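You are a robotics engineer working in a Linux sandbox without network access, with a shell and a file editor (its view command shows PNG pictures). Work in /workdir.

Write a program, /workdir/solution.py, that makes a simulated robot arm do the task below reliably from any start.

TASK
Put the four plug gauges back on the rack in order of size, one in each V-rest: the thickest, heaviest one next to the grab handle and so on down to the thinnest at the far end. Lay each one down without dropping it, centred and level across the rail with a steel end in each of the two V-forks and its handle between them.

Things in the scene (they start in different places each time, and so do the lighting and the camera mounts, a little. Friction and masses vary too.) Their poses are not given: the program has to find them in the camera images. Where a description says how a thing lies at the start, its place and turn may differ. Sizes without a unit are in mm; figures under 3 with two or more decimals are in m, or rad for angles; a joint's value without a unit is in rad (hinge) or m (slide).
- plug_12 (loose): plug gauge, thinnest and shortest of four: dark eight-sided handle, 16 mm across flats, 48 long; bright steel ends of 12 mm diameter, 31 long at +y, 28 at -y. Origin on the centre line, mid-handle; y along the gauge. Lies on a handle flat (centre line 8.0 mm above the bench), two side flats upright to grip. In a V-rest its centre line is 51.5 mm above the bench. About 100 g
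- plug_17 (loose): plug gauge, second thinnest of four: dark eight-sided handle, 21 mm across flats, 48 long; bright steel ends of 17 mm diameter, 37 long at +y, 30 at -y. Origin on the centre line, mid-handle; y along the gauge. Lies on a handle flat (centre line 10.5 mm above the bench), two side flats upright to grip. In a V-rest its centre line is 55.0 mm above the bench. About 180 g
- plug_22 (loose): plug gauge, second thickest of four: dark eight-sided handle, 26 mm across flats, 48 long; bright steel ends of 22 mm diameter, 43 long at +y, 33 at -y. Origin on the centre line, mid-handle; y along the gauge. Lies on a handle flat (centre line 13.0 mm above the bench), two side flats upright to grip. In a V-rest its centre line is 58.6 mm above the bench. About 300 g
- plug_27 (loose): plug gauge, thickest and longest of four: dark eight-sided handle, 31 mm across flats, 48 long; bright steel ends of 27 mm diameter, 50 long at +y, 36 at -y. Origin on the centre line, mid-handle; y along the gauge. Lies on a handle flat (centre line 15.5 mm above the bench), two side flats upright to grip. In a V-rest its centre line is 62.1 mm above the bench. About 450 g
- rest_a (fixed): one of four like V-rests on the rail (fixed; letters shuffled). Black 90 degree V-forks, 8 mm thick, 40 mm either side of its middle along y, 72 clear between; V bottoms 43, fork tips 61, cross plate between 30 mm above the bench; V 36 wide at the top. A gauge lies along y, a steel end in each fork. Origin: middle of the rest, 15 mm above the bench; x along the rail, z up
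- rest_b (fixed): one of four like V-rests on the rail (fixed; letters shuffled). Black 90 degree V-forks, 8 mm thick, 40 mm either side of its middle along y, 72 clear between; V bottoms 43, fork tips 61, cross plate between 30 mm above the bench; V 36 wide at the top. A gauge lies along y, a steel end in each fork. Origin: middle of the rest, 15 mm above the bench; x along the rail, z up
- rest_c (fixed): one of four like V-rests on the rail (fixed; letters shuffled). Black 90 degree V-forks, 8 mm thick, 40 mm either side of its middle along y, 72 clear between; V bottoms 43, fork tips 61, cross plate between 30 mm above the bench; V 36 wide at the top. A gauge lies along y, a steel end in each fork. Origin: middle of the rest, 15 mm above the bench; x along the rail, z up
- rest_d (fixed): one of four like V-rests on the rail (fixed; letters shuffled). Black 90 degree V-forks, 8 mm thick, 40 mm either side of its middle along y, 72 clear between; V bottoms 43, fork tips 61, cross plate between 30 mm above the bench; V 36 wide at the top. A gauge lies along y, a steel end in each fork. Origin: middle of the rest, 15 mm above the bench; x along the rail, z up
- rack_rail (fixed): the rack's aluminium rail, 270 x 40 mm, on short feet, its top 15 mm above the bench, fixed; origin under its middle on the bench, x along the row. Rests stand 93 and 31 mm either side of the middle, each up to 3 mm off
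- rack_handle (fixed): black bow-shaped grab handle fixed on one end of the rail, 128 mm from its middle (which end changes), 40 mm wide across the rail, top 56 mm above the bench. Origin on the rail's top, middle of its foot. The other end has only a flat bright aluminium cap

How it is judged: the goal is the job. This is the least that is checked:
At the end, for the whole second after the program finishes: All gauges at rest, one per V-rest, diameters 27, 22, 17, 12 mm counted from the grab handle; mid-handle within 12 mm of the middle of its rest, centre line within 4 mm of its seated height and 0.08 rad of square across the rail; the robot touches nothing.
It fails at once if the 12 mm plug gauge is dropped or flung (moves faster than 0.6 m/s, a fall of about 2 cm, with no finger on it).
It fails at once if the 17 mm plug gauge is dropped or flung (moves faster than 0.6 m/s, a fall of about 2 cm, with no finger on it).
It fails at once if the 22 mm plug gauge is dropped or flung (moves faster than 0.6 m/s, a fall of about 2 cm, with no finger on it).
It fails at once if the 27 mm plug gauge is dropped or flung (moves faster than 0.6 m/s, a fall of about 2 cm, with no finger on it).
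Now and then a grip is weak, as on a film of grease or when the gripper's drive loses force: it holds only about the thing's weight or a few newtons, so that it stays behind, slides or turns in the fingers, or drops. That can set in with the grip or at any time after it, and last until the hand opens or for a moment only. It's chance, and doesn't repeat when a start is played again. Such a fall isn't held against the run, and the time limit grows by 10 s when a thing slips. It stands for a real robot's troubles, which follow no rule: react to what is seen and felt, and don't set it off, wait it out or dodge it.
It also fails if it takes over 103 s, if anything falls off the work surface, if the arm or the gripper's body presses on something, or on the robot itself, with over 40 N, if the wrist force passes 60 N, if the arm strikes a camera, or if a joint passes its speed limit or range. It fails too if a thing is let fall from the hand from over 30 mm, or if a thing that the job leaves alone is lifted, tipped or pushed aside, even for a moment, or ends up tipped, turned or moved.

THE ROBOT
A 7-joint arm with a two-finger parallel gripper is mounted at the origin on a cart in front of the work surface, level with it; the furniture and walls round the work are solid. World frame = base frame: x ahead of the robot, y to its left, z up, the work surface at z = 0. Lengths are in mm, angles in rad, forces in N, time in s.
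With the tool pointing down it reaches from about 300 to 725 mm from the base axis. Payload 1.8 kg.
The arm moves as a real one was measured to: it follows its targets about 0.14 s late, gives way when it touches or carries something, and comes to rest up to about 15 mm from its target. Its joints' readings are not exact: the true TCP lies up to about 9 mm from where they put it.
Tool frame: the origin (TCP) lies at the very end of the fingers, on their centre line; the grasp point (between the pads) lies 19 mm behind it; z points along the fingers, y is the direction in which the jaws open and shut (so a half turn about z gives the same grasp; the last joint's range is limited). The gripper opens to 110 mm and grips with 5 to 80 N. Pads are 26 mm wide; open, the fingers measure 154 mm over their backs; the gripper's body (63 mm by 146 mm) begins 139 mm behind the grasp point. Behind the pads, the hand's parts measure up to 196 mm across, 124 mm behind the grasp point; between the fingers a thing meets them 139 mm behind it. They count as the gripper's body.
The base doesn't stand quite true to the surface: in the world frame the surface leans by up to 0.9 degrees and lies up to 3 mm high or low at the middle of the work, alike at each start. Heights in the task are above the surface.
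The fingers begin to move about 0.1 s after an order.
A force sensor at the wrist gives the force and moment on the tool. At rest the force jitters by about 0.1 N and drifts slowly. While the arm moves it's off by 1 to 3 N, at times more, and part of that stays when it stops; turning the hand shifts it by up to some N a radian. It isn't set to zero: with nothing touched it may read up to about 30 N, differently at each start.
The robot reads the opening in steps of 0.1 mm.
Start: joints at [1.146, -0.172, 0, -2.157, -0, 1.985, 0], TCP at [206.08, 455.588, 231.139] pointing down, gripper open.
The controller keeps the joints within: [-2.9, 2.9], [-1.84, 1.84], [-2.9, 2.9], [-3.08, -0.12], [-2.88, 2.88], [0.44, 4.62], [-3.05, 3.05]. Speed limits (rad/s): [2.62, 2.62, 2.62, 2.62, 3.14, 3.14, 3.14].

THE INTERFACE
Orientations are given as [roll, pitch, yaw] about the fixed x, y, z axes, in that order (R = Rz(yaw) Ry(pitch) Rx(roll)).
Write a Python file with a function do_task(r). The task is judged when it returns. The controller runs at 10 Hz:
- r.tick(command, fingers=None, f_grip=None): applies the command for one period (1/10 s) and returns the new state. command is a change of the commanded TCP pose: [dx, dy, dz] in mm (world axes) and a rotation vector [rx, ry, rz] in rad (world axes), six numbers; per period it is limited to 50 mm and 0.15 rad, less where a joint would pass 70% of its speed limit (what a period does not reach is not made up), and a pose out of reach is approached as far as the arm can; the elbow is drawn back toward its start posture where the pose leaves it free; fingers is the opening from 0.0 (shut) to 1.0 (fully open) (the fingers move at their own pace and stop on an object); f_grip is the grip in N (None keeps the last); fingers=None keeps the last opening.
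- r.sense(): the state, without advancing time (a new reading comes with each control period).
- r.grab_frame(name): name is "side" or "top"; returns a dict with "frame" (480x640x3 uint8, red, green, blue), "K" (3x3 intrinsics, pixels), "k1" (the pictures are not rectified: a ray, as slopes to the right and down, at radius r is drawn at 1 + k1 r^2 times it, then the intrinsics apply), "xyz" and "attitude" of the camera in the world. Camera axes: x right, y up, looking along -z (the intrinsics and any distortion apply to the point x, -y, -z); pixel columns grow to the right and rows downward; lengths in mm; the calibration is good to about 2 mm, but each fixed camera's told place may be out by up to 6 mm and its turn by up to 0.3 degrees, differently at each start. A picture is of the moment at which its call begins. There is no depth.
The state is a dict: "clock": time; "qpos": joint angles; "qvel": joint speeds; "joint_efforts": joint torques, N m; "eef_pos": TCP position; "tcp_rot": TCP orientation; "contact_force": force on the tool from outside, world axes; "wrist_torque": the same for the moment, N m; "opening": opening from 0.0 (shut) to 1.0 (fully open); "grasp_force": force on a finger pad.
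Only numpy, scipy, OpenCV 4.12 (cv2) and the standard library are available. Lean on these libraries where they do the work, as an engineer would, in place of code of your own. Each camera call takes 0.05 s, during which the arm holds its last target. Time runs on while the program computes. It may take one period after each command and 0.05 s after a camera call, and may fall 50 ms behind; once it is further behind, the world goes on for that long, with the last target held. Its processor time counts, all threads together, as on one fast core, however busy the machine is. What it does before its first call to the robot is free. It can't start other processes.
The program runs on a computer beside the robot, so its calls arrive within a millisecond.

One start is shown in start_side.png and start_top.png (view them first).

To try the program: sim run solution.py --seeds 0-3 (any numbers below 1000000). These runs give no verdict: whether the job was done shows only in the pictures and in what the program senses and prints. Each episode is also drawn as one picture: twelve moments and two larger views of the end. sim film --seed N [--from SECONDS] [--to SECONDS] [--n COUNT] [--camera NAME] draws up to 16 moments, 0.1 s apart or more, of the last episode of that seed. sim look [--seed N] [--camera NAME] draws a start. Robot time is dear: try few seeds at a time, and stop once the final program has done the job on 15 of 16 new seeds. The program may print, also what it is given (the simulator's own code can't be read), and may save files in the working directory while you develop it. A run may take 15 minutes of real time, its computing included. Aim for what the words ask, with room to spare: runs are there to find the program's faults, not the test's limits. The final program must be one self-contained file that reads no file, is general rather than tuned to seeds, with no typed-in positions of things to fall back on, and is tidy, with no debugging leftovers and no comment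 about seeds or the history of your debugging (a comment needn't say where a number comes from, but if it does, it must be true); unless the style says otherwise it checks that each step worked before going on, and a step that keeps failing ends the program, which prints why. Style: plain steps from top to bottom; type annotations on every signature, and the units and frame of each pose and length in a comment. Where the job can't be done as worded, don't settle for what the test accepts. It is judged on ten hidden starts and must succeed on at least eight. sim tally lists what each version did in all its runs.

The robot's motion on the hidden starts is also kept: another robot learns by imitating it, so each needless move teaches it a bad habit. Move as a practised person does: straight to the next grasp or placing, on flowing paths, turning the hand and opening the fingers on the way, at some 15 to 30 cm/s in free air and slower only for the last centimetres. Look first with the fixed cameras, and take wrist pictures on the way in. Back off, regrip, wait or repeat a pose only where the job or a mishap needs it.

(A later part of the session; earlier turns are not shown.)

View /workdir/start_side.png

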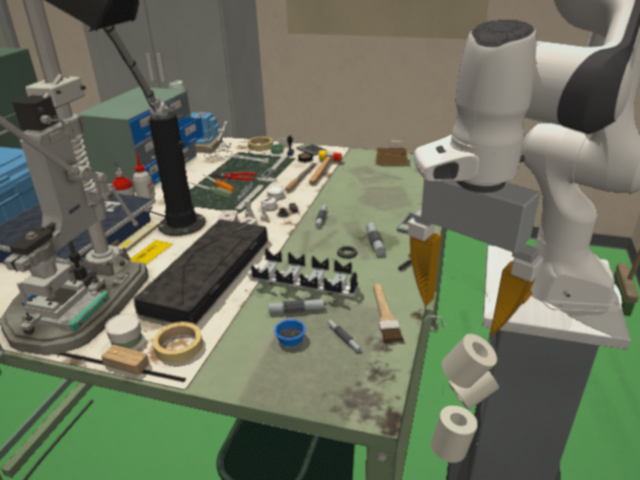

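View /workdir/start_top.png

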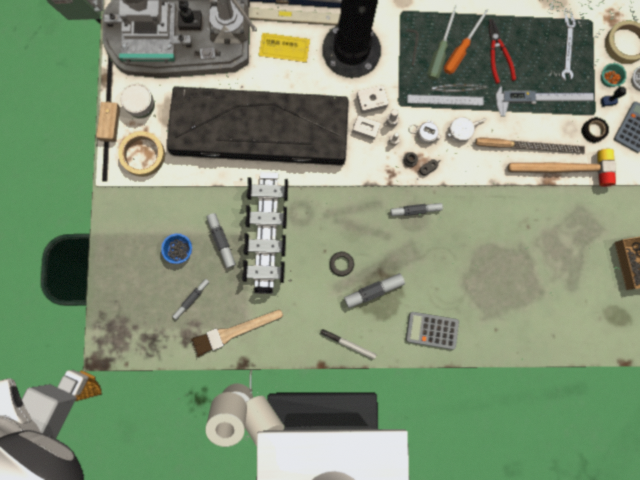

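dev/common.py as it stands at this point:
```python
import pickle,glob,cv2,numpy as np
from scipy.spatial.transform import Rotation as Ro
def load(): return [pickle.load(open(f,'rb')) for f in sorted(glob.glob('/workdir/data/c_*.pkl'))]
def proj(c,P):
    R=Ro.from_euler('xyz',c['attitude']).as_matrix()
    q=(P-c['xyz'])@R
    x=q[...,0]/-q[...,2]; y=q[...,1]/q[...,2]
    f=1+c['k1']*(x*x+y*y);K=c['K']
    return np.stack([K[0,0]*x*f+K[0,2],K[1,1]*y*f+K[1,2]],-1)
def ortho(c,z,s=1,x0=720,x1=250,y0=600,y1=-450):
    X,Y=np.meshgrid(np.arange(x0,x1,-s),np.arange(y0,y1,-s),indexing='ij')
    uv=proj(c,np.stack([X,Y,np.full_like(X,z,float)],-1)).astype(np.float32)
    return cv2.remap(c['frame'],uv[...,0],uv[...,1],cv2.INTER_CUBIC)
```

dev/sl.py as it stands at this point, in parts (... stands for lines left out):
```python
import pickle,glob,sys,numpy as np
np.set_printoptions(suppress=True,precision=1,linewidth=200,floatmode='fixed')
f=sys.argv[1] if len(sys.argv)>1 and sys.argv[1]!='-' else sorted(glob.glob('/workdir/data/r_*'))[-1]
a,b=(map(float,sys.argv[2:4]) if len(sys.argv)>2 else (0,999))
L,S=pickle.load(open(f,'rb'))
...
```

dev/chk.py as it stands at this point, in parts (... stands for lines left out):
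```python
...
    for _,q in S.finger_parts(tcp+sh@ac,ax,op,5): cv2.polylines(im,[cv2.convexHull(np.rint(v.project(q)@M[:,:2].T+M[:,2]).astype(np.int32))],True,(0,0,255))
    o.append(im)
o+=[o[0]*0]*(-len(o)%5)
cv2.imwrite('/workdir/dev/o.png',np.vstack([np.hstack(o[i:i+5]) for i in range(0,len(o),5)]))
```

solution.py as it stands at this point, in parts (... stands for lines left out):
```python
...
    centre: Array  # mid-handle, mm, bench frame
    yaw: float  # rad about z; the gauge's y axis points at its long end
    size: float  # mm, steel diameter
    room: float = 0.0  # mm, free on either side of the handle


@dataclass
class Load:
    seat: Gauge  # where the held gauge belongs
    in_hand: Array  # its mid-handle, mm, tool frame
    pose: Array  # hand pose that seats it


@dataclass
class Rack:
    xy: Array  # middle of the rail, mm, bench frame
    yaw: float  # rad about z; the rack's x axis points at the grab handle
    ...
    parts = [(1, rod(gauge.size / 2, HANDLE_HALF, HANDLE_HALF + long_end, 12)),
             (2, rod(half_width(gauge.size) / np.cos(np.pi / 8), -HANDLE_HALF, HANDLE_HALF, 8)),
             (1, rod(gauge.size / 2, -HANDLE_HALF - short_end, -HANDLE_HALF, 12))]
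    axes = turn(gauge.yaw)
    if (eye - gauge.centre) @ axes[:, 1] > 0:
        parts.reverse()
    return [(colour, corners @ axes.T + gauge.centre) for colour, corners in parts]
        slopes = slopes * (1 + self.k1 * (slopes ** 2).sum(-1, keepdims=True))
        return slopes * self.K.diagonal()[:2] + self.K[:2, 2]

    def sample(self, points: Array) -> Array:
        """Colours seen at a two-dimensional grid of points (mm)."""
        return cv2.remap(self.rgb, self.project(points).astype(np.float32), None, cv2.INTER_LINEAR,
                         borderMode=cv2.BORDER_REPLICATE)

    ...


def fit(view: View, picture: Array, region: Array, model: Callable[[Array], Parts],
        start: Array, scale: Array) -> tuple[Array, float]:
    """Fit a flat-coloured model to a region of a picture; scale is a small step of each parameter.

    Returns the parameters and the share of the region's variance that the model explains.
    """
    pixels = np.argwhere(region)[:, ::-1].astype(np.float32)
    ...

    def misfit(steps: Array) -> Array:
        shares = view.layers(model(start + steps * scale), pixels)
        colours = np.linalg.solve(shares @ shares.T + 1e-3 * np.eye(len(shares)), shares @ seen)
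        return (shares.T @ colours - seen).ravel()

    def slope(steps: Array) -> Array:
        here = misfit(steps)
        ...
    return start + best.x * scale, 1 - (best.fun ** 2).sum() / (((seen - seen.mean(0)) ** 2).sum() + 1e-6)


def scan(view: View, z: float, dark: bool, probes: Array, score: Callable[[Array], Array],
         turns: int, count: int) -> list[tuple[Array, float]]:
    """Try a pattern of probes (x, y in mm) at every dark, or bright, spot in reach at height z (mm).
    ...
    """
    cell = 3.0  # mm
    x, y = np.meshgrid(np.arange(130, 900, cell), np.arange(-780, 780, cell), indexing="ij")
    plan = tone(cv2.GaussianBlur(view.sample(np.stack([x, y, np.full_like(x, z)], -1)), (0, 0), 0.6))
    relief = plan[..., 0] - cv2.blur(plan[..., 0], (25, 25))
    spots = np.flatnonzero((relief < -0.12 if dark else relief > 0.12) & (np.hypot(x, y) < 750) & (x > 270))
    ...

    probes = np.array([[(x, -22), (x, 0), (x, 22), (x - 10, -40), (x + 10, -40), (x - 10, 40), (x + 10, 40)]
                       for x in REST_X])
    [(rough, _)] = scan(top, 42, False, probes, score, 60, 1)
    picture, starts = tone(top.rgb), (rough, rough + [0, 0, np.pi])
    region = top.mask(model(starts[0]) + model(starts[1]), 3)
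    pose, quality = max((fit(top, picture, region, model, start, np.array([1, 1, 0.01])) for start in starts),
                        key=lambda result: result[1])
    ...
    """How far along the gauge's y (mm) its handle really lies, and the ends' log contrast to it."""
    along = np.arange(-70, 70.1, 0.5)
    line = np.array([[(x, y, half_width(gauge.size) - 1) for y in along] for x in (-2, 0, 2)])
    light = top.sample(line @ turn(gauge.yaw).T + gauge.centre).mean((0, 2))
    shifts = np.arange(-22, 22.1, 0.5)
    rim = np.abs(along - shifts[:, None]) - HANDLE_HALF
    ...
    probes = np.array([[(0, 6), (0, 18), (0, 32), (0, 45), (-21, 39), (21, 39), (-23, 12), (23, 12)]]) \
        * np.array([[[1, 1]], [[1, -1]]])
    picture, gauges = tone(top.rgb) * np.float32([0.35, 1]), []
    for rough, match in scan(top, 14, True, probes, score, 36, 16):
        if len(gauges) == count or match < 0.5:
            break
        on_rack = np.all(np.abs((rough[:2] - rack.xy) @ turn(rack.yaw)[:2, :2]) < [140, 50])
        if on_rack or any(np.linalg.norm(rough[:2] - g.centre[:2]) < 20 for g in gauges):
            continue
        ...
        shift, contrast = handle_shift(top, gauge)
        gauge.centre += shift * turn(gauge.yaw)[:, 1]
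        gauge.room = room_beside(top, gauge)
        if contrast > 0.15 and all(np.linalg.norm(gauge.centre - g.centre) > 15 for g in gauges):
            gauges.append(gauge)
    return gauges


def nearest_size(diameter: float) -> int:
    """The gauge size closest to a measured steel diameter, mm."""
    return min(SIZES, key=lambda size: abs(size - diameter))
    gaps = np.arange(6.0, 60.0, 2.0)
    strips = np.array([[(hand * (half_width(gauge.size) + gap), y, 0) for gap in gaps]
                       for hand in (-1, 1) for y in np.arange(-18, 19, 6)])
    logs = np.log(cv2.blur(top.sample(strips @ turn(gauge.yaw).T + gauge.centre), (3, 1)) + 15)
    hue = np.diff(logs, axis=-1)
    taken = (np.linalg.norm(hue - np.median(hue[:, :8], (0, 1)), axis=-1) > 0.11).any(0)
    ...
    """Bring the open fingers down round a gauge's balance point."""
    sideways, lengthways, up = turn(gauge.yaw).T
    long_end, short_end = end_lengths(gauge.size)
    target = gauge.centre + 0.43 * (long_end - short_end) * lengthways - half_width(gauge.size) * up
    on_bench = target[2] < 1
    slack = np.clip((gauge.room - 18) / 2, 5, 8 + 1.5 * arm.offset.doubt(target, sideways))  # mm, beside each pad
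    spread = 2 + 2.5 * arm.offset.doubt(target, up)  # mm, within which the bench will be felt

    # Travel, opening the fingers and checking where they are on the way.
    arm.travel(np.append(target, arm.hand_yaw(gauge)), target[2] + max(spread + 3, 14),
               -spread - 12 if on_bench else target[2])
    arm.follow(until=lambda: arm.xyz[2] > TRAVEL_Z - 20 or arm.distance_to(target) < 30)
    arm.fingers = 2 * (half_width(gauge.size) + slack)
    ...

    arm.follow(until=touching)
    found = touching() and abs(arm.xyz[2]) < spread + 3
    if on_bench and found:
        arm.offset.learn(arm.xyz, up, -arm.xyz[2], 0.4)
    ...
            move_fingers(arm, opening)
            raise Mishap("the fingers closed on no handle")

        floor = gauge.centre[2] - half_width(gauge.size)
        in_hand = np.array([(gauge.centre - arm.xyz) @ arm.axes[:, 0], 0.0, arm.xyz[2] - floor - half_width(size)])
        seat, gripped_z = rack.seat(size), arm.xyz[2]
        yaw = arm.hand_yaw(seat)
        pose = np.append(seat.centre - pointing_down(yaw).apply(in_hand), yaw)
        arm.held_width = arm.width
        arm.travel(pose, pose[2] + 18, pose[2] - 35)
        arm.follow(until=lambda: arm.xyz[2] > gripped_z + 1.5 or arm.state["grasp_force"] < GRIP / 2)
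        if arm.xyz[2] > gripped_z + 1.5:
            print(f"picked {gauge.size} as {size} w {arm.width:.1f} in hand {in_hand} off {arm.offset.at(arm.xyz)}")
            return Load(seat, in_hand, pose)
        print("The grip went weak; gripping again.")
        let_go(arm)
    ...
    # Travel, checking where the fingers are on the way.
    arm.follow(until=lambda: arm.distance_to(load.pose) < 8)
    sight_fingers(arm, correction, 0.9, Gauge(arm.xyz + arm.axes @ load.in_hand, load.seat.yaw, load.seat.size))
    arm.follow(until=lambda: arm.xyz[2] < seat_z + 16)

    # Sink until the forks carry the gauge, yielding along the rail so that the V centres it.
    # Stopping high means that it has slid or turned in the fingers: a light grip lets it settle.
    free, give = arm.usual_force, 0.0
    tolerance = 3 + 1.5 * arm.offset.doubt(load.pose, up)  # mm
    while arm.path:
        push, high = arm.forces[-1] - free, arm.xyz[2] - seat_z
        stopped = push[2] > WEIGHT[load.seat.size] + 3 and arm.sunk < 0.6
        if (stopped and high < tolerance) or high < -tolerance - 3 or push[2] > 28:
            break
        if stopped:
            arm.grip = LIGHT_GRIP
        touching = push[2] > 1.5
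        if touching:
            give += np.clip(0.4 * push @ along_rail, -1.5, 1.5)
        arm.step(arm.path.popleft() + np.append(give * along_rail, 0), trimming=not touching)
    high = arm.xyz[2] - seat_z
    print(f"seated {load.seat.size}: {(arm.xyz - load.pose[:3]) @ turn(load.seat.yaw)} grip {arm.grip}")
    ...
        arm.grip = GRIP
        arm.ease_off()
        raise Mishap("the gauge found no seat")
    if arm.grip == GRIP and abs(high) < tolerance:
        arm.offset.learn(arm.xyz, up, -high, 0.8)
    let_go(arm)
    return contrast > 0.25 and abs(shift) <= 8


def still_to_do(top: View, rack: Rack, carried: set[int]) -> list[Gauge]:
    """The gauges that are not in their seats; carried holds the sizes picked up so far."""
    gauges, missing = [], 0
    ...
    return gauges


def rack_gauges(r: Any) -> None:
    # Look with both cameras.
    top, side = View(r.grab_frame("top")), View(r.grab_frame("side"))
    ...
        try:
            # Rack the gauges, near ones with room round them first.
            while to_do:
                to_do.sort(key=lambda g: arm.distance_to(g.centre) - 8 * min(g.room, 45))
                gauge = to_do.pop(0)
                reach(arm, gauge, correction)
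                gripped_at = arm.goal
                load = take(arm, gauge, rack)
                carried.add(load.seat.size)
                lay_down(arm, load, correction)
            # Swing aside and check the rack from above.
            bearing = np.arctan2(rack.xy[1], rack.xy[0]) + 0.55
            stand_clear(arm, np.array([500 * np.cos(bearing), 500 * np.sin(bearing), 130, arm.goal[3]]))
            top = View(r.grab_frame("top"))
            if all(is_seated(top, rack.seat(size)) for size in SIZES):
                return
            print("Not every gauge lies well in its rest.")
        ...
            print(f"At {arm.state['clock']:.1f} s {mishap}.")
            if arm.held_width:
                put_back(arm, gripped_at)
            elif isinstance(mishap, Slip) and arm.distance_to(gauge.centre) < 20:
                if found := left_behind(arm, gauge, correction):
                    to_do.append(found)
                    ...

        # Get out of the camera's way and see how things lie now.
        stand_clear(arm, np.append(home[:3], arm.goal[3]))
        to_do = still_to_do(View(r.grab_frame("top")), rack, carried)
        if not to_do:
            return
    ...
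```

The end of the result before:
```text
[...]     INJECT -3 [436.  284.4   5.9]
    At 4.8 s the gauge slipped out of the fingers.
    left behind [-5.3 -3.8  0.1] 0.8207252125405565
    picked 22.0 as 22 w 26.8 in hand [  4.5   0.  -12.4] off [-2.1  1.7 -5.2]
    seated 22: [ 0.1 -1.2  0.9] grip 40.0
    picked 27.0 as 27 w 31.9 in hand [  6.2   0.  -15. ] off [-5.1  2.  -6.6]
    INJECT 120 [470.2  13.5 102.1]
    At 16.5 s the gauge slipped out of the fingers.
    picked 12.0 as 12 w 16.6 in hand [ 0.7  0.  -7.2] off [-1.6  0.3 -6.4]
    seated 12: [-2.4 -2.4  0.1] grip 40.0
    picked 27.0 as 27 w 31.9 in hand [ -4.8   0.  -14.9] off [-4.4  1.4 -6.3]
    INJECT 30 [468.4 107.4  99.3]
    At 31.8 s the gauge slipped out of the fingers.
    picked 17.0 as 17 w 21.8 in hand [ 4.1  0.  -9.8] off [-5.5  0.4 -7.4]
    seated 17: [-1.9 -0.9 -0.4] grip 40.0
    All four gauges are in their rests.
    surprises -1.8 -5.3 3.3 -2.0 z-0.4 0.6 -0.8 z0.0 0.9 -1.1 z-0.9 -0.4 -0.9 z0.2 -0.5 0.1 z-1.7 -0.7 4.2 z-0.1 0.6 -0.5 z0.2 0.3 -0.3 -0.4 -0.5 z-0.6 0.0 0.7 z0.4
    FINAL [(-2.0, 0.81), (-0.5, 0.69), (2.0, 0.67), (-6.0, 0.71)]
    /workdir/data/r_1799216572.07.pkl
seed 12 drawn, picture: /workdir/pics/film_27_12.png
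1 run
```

```bash
cd /workdir; echo "[75,55,None,90]" > dev/plan.txt; sim run dev/faulty.py --seeds 13-16 | grep -v -E "drawn|printed|surpr|picked"; cat > dev/tops.py <<'E'
import sys; sys.path.insert(0,'/workdir')
from common import *
import solution as S
rows=[]
for fn in sorted(glob.glob('/workdir/data/r_*'))[-int(sys.argv[1]):]:
    L,SH=pickle.load(open(fn,'rb')); v=S.View(SH[0][2]); cc=v.project(np.append(SH[-1][2]['rk'],50)); M=np.array([[2.4,0,200-2.4*cc[0]],[0,2.4,200-2.4*cc[1]]])
    ims=[cv2.putText(cv2.warpAffine(f['frame'][:,:,::-1],M,(400,400),flags=cv2.INTER_CUBIC),f"{fn[-9:-4]} {st['clock']:.0f}s",(5,20),0,.6,(0,0,255),2) for n,st,f in SH[2:] if n!='side'][-5:]
    rows.append(np.hstack(ims+[ims[0]*0]*(5-len(ims))))
cv2.imwrite('/workdir/dev/o.png',np.vstack(rows))
E
python3 dev/tops.py 4
```

View /workdir/dev/o.png

```text
seed 13: ran (48.52 s, 1.07 s of it while the program computed)
  peaks (forces smoothed over 0.04 s; joint_speed as a share of its limit): {'wrist_N': 11.58, 'joint_speed': 0.32}
    INJECT 75 [639.3  92.7 105.3]
    At 6.3 s the gauge slipped out of the fingers.
    INJECT 55 [617.1 119.8 102.4]
    At 15.7 s the gauge slipped out of the fingers.
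    seated 12: [ 2.2  1.6 -0.6] grip 40.0
    INJECT 90 [571.6  24.  104.6]
    At 33.4 s the gauge slipped out of the fingers.
    seated 27: [-1.3 -0.1 -0.3] grip 40.0
    Not every gauge lies well in its rest.
    Stopped: a gauge is missing from the rack and is not to be seen on the bench.
    FINAL [(-0.5, 0.69), (4.0, 0.61), (19.0, -0.35), (0.0, 0.55)]
    /workdir/data/r_1799216719.61.pkl
seed 14: ran (54.75 s, 0.65 s of it while the program computed)
  peaks (forces smoothed over 0.04 s; joint_speed as a share of its limit): {'wrist_N': 10.97, 'joint_speed': 0.4}
    INJECT 75 [537.3  85.8 106. ]
    At 6.2 s the gauge slipped out of the fingers.
    INJECT 55 [656.9 111.  104. ]
    At 15.4 s the gauge slipped out of the fingers.
    seated 22: [ 0.5 -0.2 -0.4] grip 40.0
    INJECT 90 [525.3 -62.7 104.9]
    At 32.3 s the gauge slipped out of the fingers.
    seated 17: [ 0.7  0.7 -0. ] grip 40.0
    seated 12: [ 0.7 -0.4  3.2] grip 6.0
    seated 27: [-1.9  0.1 -0.1] grip 40.0
    All four gauges are in their rests.
    FINAL [(0.0, 0.61), (1.0, 0.65), (0.5, 0.6), (-0.5, 0.63)]
    /workdir/data/r_1799216737.66.pkl
seed 15: ran (53.56 s, 0.91 s of it while the program computed)
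  peaks (forces smoothed over 0.04 s; joint_speed as a share of its limit): {'wrist_N': 10.18, 'joint_speed': 0.49}
    INJECT 75 [606.1 127.8 106.9]
    At 6.4 s the gauge slipped out of the fingers.
    INJECT 55 [520.1 181.8 102.5]
    At 15.6 s the gauge slipped out of the fingers.
    seated 17: [-1.2 -0.7 -0.3] grip 40.0
    INJECT 90 [530.7  48.  106.1]
    At 32.5 s the gauge slipped out of the fingers.
    At 38.7 s the gauge slipped out of the fingers.
    left behind [ 2.4 13.6 -0.9] 0.26089254458189737
    seated 27: [-1.7 -0.7 -1. ] grip 40.0
    Not every gauge lies well in its rest.
    Stopped: a gauge is missing from the rack and is not to be seen on the bench.
    FINAL [(0.5, 0.65), (4.5, -0.98), (2.5, 0.6), (-19.0, -0.03)]
    /workdir/data/r_1799216765.00.pkl
seed 16: ran (47.32 s, 0.87 s of it while the program computed)
  peaks (forces smoothed over 0.04 s; joint_speed as a share of its limit): {'wrist_N': 14.34, 'joint_speed': 0.41}
    INJECT 75 [562.1  88.  109.7]
    At 6.2 s the gauge slipped out of the fingers.
    INJECT 55 [544.   88.4 103.4]
    At 15.5 s the gauge slipped out of the fingers.
    seated 12: [ 0.7 -1.2 -3.9] grip 40.0
    INJECT 90 [514.  -31.6 103.3]
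    At 33.0 s the gauge slipped out of the fingers.
    seated 27: [-2.1  0.9 -0.3] grip 40.0
    Not every gauge lies well in its rest.
    Stopped: a gauge is missing from the rack and is not to be seen on the bench.
    FINAL [(4.0, 0.71), (-7.0, 0.71), (-21.0, -0.39), (-1.5, 0.65)]
    /workdir/data/r_1799216733.17.pkl
4 run
```

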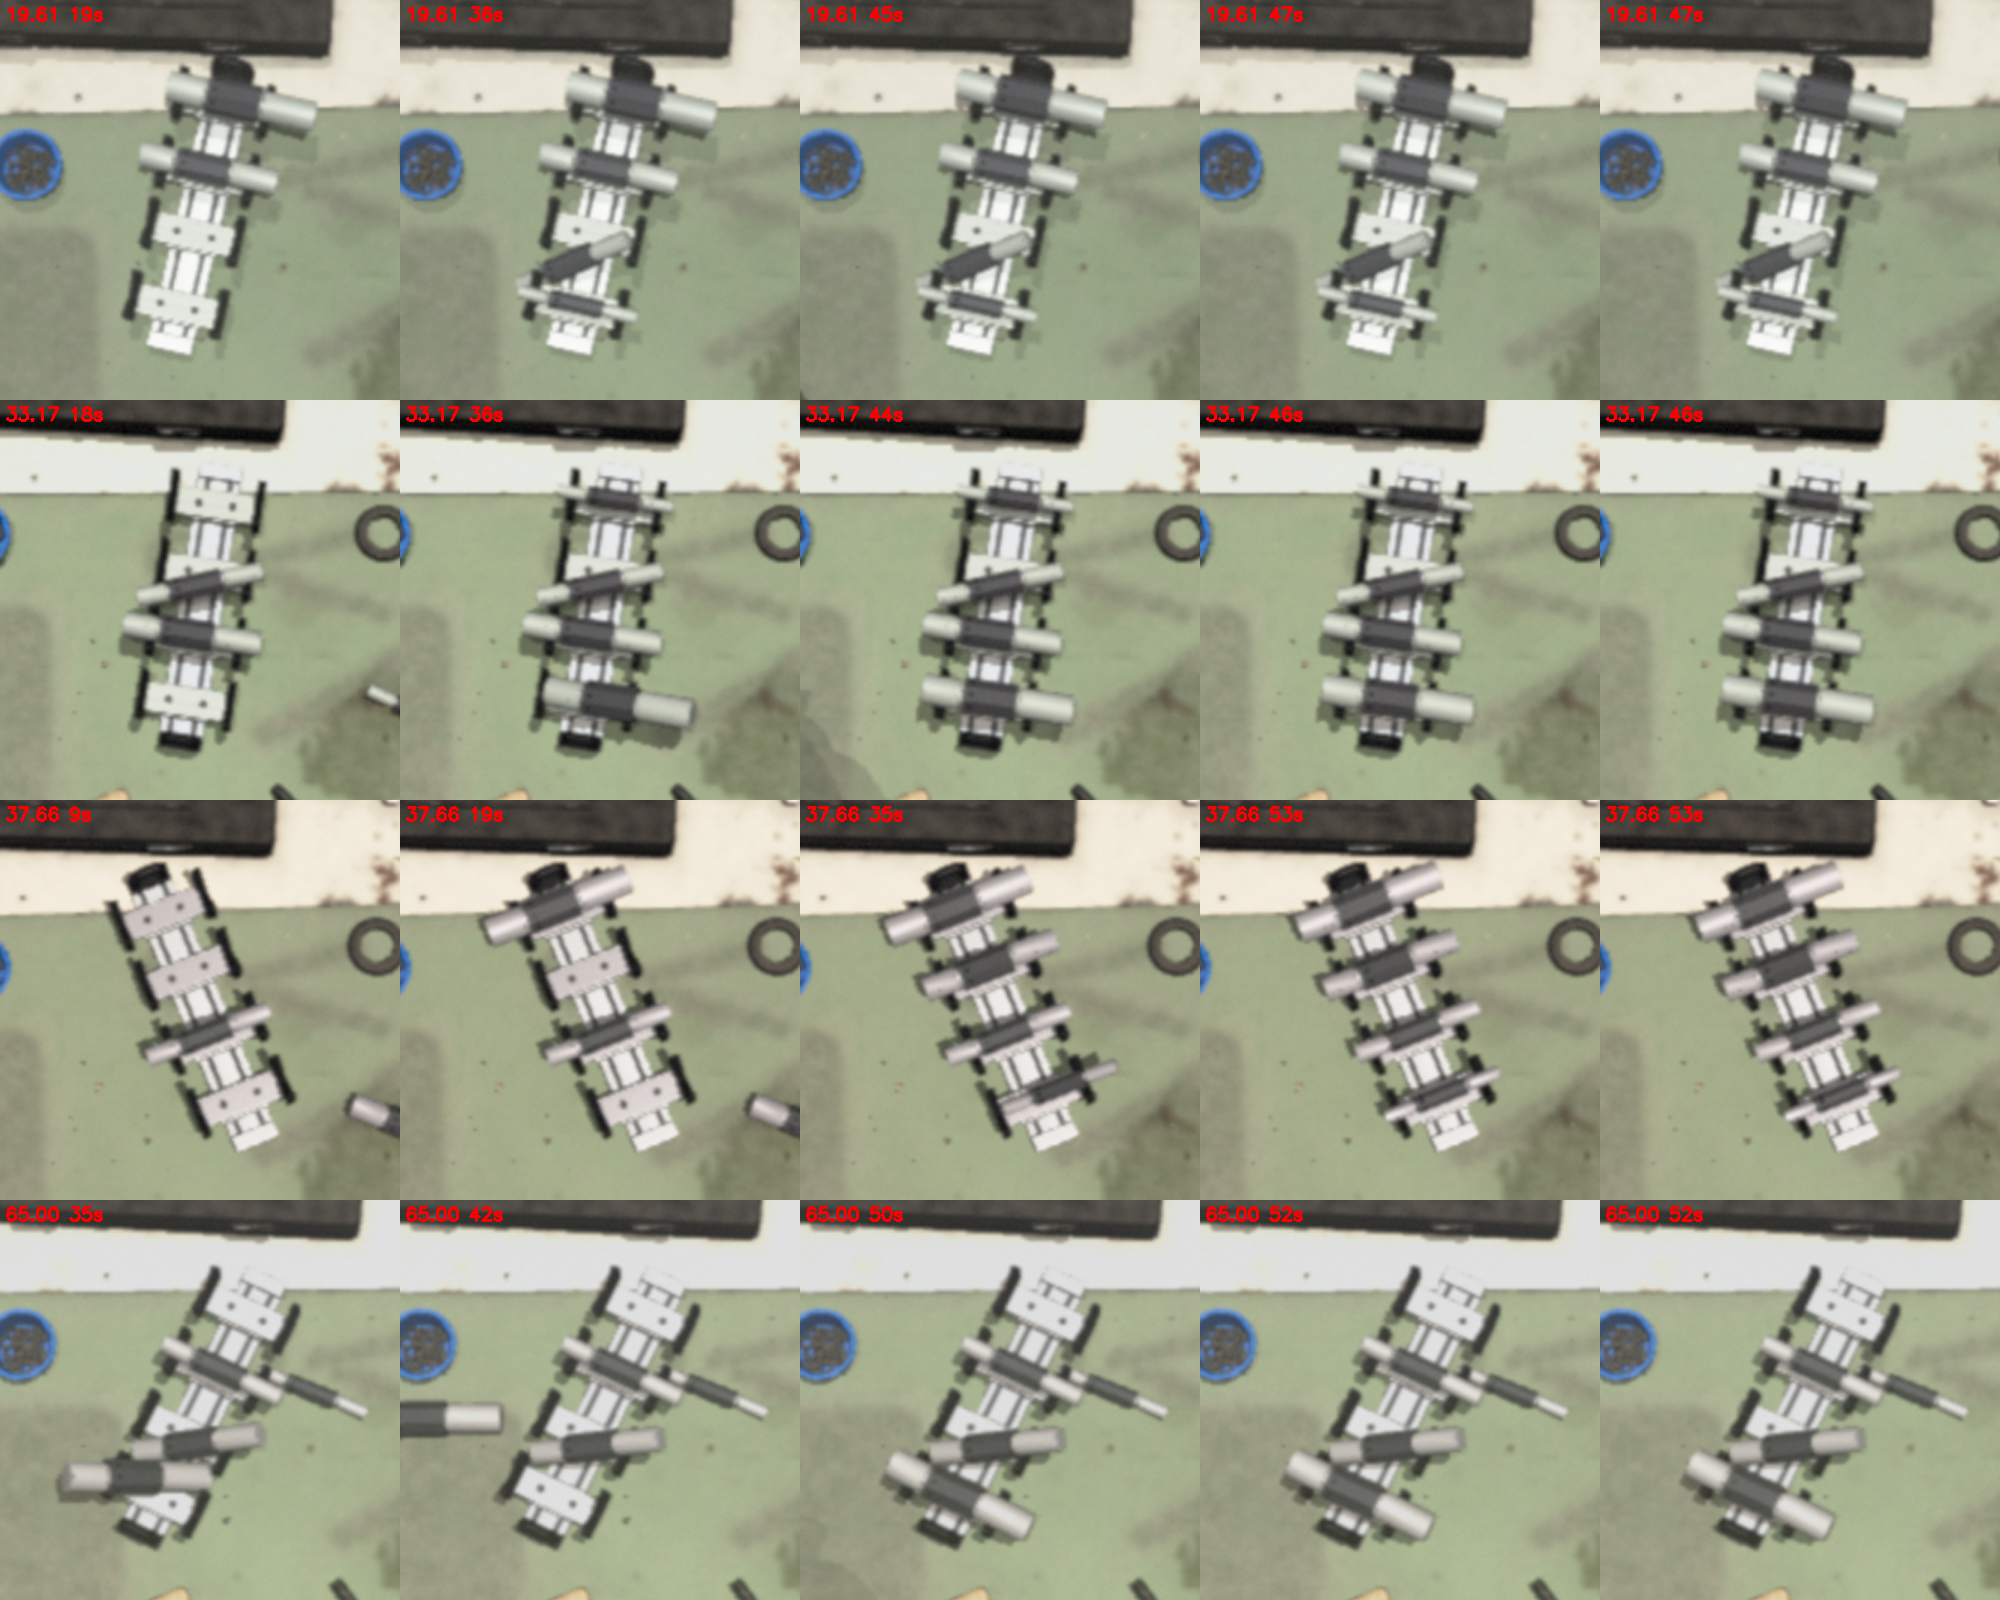

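```bash
cd /workdir; python3 - <<'E'
s=open('solution.py').read()
def rep(a,b):
    global s
    assert s.count(a)==1,a
    s=s.replace(a,b)
rep("""    room: float = 0.0  # mm, free on either side of the handle
""",'''    room: float = 0.0  # mm, free on either side of the handle
    pitch: float = 0.0  # rad, by which the long end points up

    @property
    def floor(self) -> float:
        """Height of the underside of the handle, mm."""
        return self.centre[2] - half_width(self.size)

    @property
    def on_bench(self) -> bool:
        return self.floor < 1
''')
rep("    pose: Array  # hand pose that seats it\n","    pose: Array  # hand pose that seats it\n    level: bool  # whether it was gripped lying flat on the bench\n")
rep("    axes = turn(gauge.yaw)\n","    axes = Rotation.from_euler(\"xz\", [gauge.pitch, gauge.yaw]).as_matrix()\n")
rep('''    def sample(self, points: Array) -> Array:
        """Colours seen at a two-dimensional grid of points (mm)."""
        return cv2.remap(self.rgb,''','''    def sample(self, picture: Array, points: Array) -> Array:
        """The picture's values at a two-dimensional grid of points (mm)."""
        return cv2.remap(picture,''')
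rep("top.sample(line","top.sample(top.rgb, line"); rep("top.sample(strips","top.sample(top.rgb, strips")
rep("def scan(view: View, z","def scan(view: View, picture: Array, z")
rep("tone(cv2.GaussianBlur(view.sample(np.stack([x, y, np.full_like(x, z)], -1)), (0, 0), 0.6))","cv2.GaussianBlur(view.sample(picture, np.stack([x, y, np.full_like(x, z)], -1)), (0, 0), 0.6)")
rep("""    [(rough, _)] = scan(top, 42, False, probes, score, 60, 1)
    picture, starts = tone(top.rgb), (rough, rough + [0, 0, np.pi])
""","""    picture = tone(top.rgb)
    [(rough, _)] = scan(top, picture, 42, False, probes, score, 60, 1)
    starts = (rough, rough + [0, 0, np.pi])
""")
rep("scan(top, 14,","scan(top, tone(top.rgb), 14,")
rep("""        start: Array, scale: Array) -> tuple[Array, float]:""","""        start: Array, scale: Array, backdrop: Array | None = None) -> tuple[Array, float]:""")
rep("""    Returns the parameters and the share""","""    The background is one flat colour too, unless a picture of it is given as backdrop.
    Returns the parameters and the share""")
rep("""        colours = np.linalg.solve(shares @ shares.T + 1e-3 * np.eye(len(shares)), shares @ seen)
        return (shares.T @ colours - seen).ravel()
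""","""        rest = seen
        if backdrop is not None:
            rest, shares = seen - shares[0][:, None] * backdrop[region], shares[1:]
        colours = np.linalg.solve(shares @ shares.T + 1e-3 * np.eye(len(shares)), shares @ rest)
        return (shares.T @ colours - rest).ravel()
""")
rep("match < 0.5","match < 0.65"); rep("< [140, 50]","< [150, 70]"); rep("contrast > 0.15","contrast > 0.3")
rep("def nearest_size(",'''def find_stray(now: tuple[View, View], before: tuple[View, View], rack: Rack, known: list[Gauge],
               size: int) -> Gauge | None:
    """Find a gauge that fell on or against the rack, as a change between (top, side) pictures.

    The top camera gives a line of sight to it; the side camera, its height and slope.
    """
    top, side = now
    pictures, backdrops = [tone(view.rgb) for view in now], [tone(view.rgb) for view in before]

    def score(tones: Array) -> Array:
        light, change = tones[..., 0], tones[..., 1]
        contrast = light[:, 3:].mean(1).min(0) - light[:, :3].max((0, 1))
        return np.minimum(contrast, 0.5) + np.minimum(change[:, :3], 0.5).mean((0, 1))

    def scene(view: View, gauge: Gauge) -> Parts:
        forks = [(0, corners) for colour, corners in rack_parts(rack, view.eye) if colour == 3 and view is side]
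        parts = forks + [part for g in known + [gauge] for part in gauge_parts(g, view.eye)]
        return sorted(parts, key=lambda part: -np.linalg.norm(part[1].mean(0) - view.eye))

    def from_above(p: Array) -> Gauge:
        return Gauge(np.array([p[0], p[1], guess_z]), p[2], size)

    def from_side(p: Array) -> Gauge:
        ray = np.append(flat[:2], guess_z) - top.eye
        return Gauge(top.eye + ray * (p[0] - top.eye[2]) / ray[2], flat[2], size, pitch=p[1])

    guess_z = 50.0  # mm
    change = np.linalg.norm(pictures[0] - backdrops[0], axis=-1)
    if known:
        change[top.mask([part for g in known for part in gauge_parts(g, top.eye)], 1)] = 0
    probes = np.array([[(0, hand * y) for y in (3, 10, 17, 29, 35, 41)] for hand in (-1, 1)])
    [(rough, match)] = scan(top, np.dstack([pictures[0][..., 0], change]), guess_z, True, probes, score, 36, 1)
    if match < 0.6:
        return None
    starts = (rough, rough + [0, 0, np.pi])
    region = top.mask([part for p in starts for part in gauge_parts(from_above(p), top.eye)], 4)
    flat, _ = max((fit(top, pictures[0], region, lambda p: scene(top, from_above(p)), start,
                       np.array([1, 1, 0.02]), backdrops[0]) for start in starts), key=lambda result: result[1])
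    starts = [np.array([z, 0.0]) for z in (15, 30, 45, 60, 75)]
    region = side.mask([part for p in starts for part in gauge_parts(from_side(p), side.eye)], 6)
    found, _ = max((fit(side, pictures[1], region, lambda p: scene(side, from_side(p)), start,
                        np.array([2, 0.05]), backdrops[1]) for start in starts), key=lambda result: result[1])
    if found[0] < half_width(size) + 4:
        found = np.array([half_width(size), 0.0])
    return from_side(found) if found[0] < 95 else None


def nearest_size(''')
rep("""    target = gauge.centre + 0.43 * (long_end - short_end) * lengthways - half_width(gauge.size) * up
    on_bench = target[2] < 1
""","""    balance = 0.43 * (long_end - short_end) if gauge.on_bench else 0.0  # mm from mid-handle
    target = gauge.centre + balance * lengthways - half_width(gauge.size) * up
""")
s=s.replace("if on_bench","if gauge.on_bench")
rep("""        floor = gauge.centre[2] - half_width(gauge.size)
        in_hand = np.array([(gauge.centre - arm.xyz) @ arm.axes[:, 0], 0.0, arm.xyz[2] - floor - half_width(size)])
""","""        along = (gauge.centre - arm.xyz) @ arm.axes[:, 0]
        in_hand = np.array([along, 0.0, arm.xyz[2] - gauge.floor - half_width(size)])
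""")
rep("Load(seat, in_hand, pose)","Load(seat, in_hand, pose, gauge.on_bench)")
rep("arm.travel(pose, pose[2] + 18, pose[2] - 35)","arm.travel(pose, pose[2] + 18 + 40 * abs(gauge.pitch), pose[2] - 35)")
rep("    arm.follow(until=lambda: arm.xyz[2] < seat_z + 16)","    arm.follow(until=lambda: arm.xyz[2] < seat_z + (16 if load.level else 35))")
rep("tolerance = 3 + 1.5 * arm.offset.doubt(load.pose, up)  # mm","tolerance = 3 + 1.5 * arm.offset.doubt(load.pose, up) if load.level else 9.0  # mm")
rep("""        if stopped:
            arm.grip = LIGHT_GRIP
        touching = push[2] > 1.5
""","""        touching = push[2] > 1.5
        if stopped or (push[2] > 2.5 and not load.level):
            arm.grip = LIGHT_GRIP
""")
rep("if arm.grip == GRIP and abs","if load.level and arm.grip == GRIP and abs")
a=s.index("def still_to_do"); b=s.index("def rack_gauges")
s=s[:a]+'''def still_to_do(now: tuple[View, View], before: tuple[View, View], rack: Rack, carried: set[int]) -> list[Gauge]:
    """The gauges that are not in their seats; carried holds the sizes picked up so far."""
    seated = [rack.seat(size) for size in carried if is_seated(now[0], rack.seat(size))]
    gauges = find_gauges(now[0], rack, len(SIZES) - len(seated))
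    for size in carried - {gauge.size for gauge in seated + gauges}:
        if len(seated + gauges) < len(SIZES) and (stray := find_stray(now, before, rack, seated + gauges, size)):
            print('stray', stray)
            gauges.append(stray)
    if len(seated) < len(SIZES) and not gauges:
        raise Failure("a gauge is missing from the rack and is nowhere to be seen")
    return gauges


'''+s[b:]
rep("""            top = View(r.grab_frame("top"))
            if all(is_seated(top, rack.seat(size)) for size in SIZES):""","""            check = View(r.grab_frame("top"))
            if all(is_seated(check, rack.seat(size)) for size in SIZES):""")
rep("""        to_do = still_to_do(View(r.grab_frame("top")), rack, carried)""","""        now = View(r.grab_frame("top")), View(r.grab_frame("side"), correction)
        to_do = still_to_do(now, (top, side), rack, carried)""")
rep("key=lambda g: arm.distance_to(g.centre) - 8 * min(g.room, 45))","key=lambda g: (g.on_bench, arm.distance_to(g.centre) - 8 * min(g.room, 45)))")
rep("""                gripped_at = arm.goal
""","""                if gauge.on_bench:
                    gripped_at = arm.goal
""")
rep("isinstance(mishap, Slip) and arm","isinstance(mishap, Slip) and gauge.on_bench and arm")
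open('solution.py','w').write(s)
E
cat > dev/fp.py <<'E'
import sys; sys.path.insert(0,'/workdir')
from common import *
import solution as S
T=[d['top'] for d in load()]
for fn in sorted(glob.glob('/workdir/data/r_*'))[13:]: T.append(pickle.load(open(fn,'rb'))[1][0][2])
sc=S.scan; M=[]
def f(*a):
    o=sc(*a); M[:]=[round(float(m),2) for _,m in o[:6]]; return o
S.scan=f
for t in T:
    v=S.View(t); rk=S.find_rack(v); r=M[:]; G=S.find_gauges(v,rk,8); print(r,len(G),sorted(int(g.size) for g in G),M,[int(g.room) for g in G],[int(abs((g.centre[:2]-rk.xy)@S.turn(rk.yaw)[:2,1])) for g in G])
E
OMP_NUM_THREADS=1 python3 dev/fp.py; cat solution.py dev/wrap.py dev/inject.py > dev/faulty.py; sim run dev/faulty.py --seeds 13,15,16 | grep -v -E "drawn|printed|surpr"; python3 dev/tops.py 3
```

View /workdir/dev/o.png

```text
[2.15] 4 [12, 17, 22, 27] [1.05, 1.05, 1.04, 1.01, 0.67, 0.62] [58, 58, 32, 58] [235, 330, 244, 364]
[2.24] 4 [12, 17, 22, 27] [1.2, 1.16, 1.11, 1.1, 1.02, 0.64] [58, 58, 58, 44] [145, 393, 180, 295]
[2.49] 4 [12, 17, 22, 27] [1.11, 1.08, 1.0, 0.97, 0.62, 0.59] [42, 58, 58, 58] [213, 246, 322, 198]
[2.05] 4 [12, 17, 22, 27] [1.26, 1.24, 1.16, 1.13, 0.68, 0.65] [58, 58, 58, 58] [259, 289, 219, 385]
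[2.73] 4 [12, 17, 22, 27] [1.28, 1.25, 1.24, 1.21, 0.51, 0.46] [44, 58, 58, 58] [108, 161, 296, 289]
[2.64] 4 [12, 17, 22, 27] [1.18, 1.16, 1.08, 1.07, 0.51, 0.44] [58, 54, 58, 58] [274, 247, 145, 267]
[1.66] 4 [12, 17, 22, 27] [1.26, 1.15, 1.15, 1.13, 0.6, 0.59] [58, 10, 58, 58] [149, 189, 457, 262]
[2.45] 4 [12, 17, 22, 27] [0.98, 0.97, 0.87, 0.83, 0.63, 0.61] [58, 58, 58, 58] [238, 190, 292, 196]
[2.66] 4 [12, 17, 22, 27] [1.09, 1.08, 0.96, 0.96, 0.56, 0.49] [54, 40, 58, 58] [153, 262, 277, 363]
[2.2] 4 [12, 17, 22, 27] [1.26, 1.23, 1.23, 1.22, 0.41, 0.39] [54, 48, 58, 58] [234, 330, 248, 183]
[1.94] 4 [12, 17, 22, 27] [1.23, 1.22, 1.03, 1.0, 0.72, 0.64] [58, 26, 58, 58] [275, 234, 301, 197]
[2.66] 4 [12, 17, 22, 27] [1.1, 1.01, 0.99, 0.97, 0.66, 0.66] [46, 56, 38, 58] [358, 214, 285, 111]
[2.6] 4 [12, 17, 22, 27] [1.06, 1.0, 0.94, 0.86, 0.66, 0.66] [58, 58, 58, 58] [265, 317, 141, 265]
[1.86] 4 [12, 17, 22, 27] [1.03, 1.02, 0.88, 0.86, 0.66, 0.63] [38, 58, 58, 58] [277, 340, 274, 165]
[2.52] 4 [12, 17, 22, 27] [0.96, 0.91, 0.86, 0.83, 0.55, 0.41] [58, 58, 58, 58] [271, 216, 329, 214]
seed 13: ran (47.03 s, 1.28 s of it while the program computed)
  peaks (forces smoothed over 0.04 s; joint_speed as a share of its limit): {'wrist_N': 14.9, 'joint_speed': 0.32}
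    picked 27.0 as 27 w 31.9 in hand [  7.3   0.  -15.1] off [ 2.  -2.6 -5.4]
    INJECT 75 [639.3  92.6 105.3]
    At 6.2 s the gauge slipped out of the fingers.
    picked 22.0 as 22 w 26.8 in hand [  5.1   0.  -12.5] off [ 2.5 -2.  -7.1]
    INJECT 55 [617.1 119.3 102.4]
    At 15.8 s the gauge slipped out of the fingers.
    picked 12.0 as 12 w 16.6 in hand [ 2.2  0.  -7.3] off [-0.9 -0.4 -5.9]
    seated 12: [ 2.4  1.6 -0.5] grip 40.0
    picked 17.0 as 17 w 21.8 in hand [ 4.   0.  -9.9] off [-1.1 -0.9 -8.3]
    INJECT 90 [571.6  24.2 104.6]
    At 33.6 s the gauge slipped out of the fingers.
    stray Gauge(centre=array([563.8,  78.1,  51.8]), yaw=np.float64(2.966845673722607), size=17, room=0.0, pitch=np.float64(0.3013187939582498))
    picked 17 as 17 w 21.8 in hand [-1.1  0.  -8.4] off [ 0.8 -1.9 -7.5]
    seated 17: [ 1.5 -0.3 -0.6] grip 6.0
    All four gauges are in their rests.
    FINAL [(-7.0, 0.74), (4.5, 0.61), (-2.0, 0.56), (0.0, 0.54)]
    /workdir/data/r_1799216973.83.pkl
seed 15: ran (59.73 s, 3.02 s of it while the program computed)
  peaks (forces smoothed over 0.04 s; joint_speed as a share of its limit): {'wrist_N': 9.08, 'joint_speed': 0.49}
    picked 12.0 as 12 w 16.6 in hand [ 0.1  0.  -7.5] off [-4.6 -0.6 -5.6]
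    INJECT 75 [606.  127.9 106.9]
    At 6.3 s the gauge slipped out of the fingers.
    stray Gauge(centre=array([595.1,  15.2,   8. ]), yaw=np.float64(2.8123319687761934), size=12, room=0.0, pitch=np.float64(0.0))
    picked 27.0 as 27 w 31.9 in hand [  7.9   0.  -15. ] off [-5.7  1.3 -6.8]
    INJECT 55 [520.1 181.8 102.5]
    At 16.1 s the gauge slipped out of the fingers.
    stray Gauge(centre=array([511.8, 161.4,  61.5]), yaw=np.float64(3.561371013931961), size=27, room=0.0, pitch=np.float64(-0.27047388536250033))
    stray Gauge(centre=array([595.1,  15.2,   8. ]), yaw=np.float64(2.812609570784477), size=12, room=0.0, pitch=np.float64(0.0))
    picked 27 as 27 w 32.4 in hand [  2.6   0.  -12.9] off [-4.6  1.4 -6.4]
    seated 27: [-1.5 -0.9  0.2] grip 6.0
    picked 17.0 as 17 w 21.8 in hand [  5.3   0.  -10.1] off [-3.7 -1.4 -7.8]
    INJECT 90 [594.7  25.  102.6]
    At 31.6 s the gauge slipped out of the fingers.
    stray Gauge(centre=array([591.5,  84.5,  50.9]), yaw=np.float64(2.8556987070302067), size=17, room=0.0, pitch=np.float64(0.26758665514441915))
    stray Gauge(centre=array([594.8,  14.9,   8. ]), yaw=np.float64(2.8222626884758255), size=12, room=0.0, pitch=np.float64(0.0))
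    picked 17 as 17 w 21.8 in hand [-1.2  0.  -8.8] off [-4.6 -0.4 -7.5]
    seated 17: [-0.6 -0.5 -2.1] grip 6.0
    picked 22.0 as 22 w 26.8 in hand [  3.2   0.  -12.5] off [-3.2  1.  -7.6]
    seated 22: [-1.3 -0.7 -0.2] grip 40.0
    picked 12 as 12 w 16.6 in hand [ 0.3  0.  -7.5] off [-4.5  0.5 -7.5]
    seated 12: [-0.6 -0.9  0.6] grip 40.0
    All four gauges are in their rests.
    FINAL [(-1.0, 0.69), (-1.5, 0.63), (0.0, 0.6), (-1.5, 0.62)]
    /workdir/data/r_1799217042.51.pkl
seed 16: ran (51.46 s, 5.46 s of it while the program computed)
  peaks (forces smoothed over 0.04 s; joint_speed as a share of its limit): {'wrist_N': 13.44, 'joint_speed': 0.41}
    picked 17.0 as 17 w 21.8 in hand [  6.2   0.  -10. ] off [ -5.  -10.3  -5.7]
    INJECT 75 [562.1  88.  109.7]
    At 6.2 s the gauge slipped out of the fingers.
    stray Gauge(centre=array([576.3,  41.2,  56.7]), yaw=np.float64(3.9231929692587664), size=17, room=0.0, pitch=np.float64(-0.18682365790596042))
    At 14.0 s the fingers closed on no handle.
    stray Gauge(centre=array([574.2,  44.7,  53.8]), yaw=np.float64(4.093084430936766), size=17, room=0.0, pitch=np.float64(-0.2861860113451794))
    At 21.7 s the fingers closed on no handle.
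    stray Gauge(centre=array([573.3,  44.7,  55.8]), yaw=np.float64(4.091240234701066), size=17, room=0.0, pitch=np.float64(-0.2617491869216165))
    At 29.4 s the fingers closed on no handle.
    stray Gauge(centre=array([574.5,  44.4,  48.6]), yaw=np.float64(4.0580870417268144), size=17, room=0.0, pitch=np.float64(-0.37657901338460786))
    At 37.2 s the fingers closed on no handle.
    stray Gauge(centre=array([576.4,  46.6,  51.9]), yaw=np.float64(0.26527624652622617), size=17, room=0.0, pitch=np.float64(-0.4076724984234453))
    picked 17 as 17 w 22.1 in hand [-0.3  0.  -7.8] off [-7.3 -7.6 -6.3]
    INJECT 55 [580.6  49.3  47.7]
    At 46.1 s the gauge slipped out of the fingers.
    stray Gauge(centre=array([571.3,  55.2,  31.7]), yaw=np.float64(0.3250605044478326), size=17, room=0.0, pitch=np.float64(-0.4545156254045343))
    Stopped: too many mishaps.
    FINAL [(-20.0, -0.29), (-20.5, -0.39), (-20.5, -0.4), (-19.5, -0.01)]
    /workdir/data/r_1799216985.33.pkl
3 run
Traceback (most recent call last):
  File "/workdir/dev/fp.py", line 11, in <module>
    v=S.View(t); rk=S.find_rack(v); r=M[:]; G=S.find_gauges(v,rk,8); print(r,len(G),sorted(int(g.size) for g in G),M,[int(g.room) for g in G],[int(abs((g.centre[:2]-rk.xy)@S.turn(rk.yaw)[:2,1])) for g in G])
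                                              ~~~~~~~~~~~~~^^^^^^^^
  File "/workdir/solution.py", line 358, in find_gauges
    p, quality = max((fit(top, picture, region, model, start, np.array([1, 1, 0.02, 1])) for start in starts),
                 ~~~^^^^^^^^^^^^^^^^^^^^^^^^^^^^^^^^^^^^^^^^^^^^^^^^^^^^^^^^^^^^^^^^^^^^^^^^^^^^^^^^^^^^^^^^^^
  File "/workdir/solution.py", line 358, in <genexpr>
    p, quality = max((fit(top, picture, region, model, start, np.array([1, 1, 0.02, 1])) for start in starts),
                      ~~~^^^^^^^^^^^^^^^^^^^^^^^^^^^^^^^^^^^^^^^^^^^^^^^^^^^^^^^^^^^^^^^
  File "/workdir/solution.py", line 248, in fit
    seen = picture[region].reshape(len(pixels), -1)
ValueError: cannot reshape array of size 0 into shape (0,newaxis)
```

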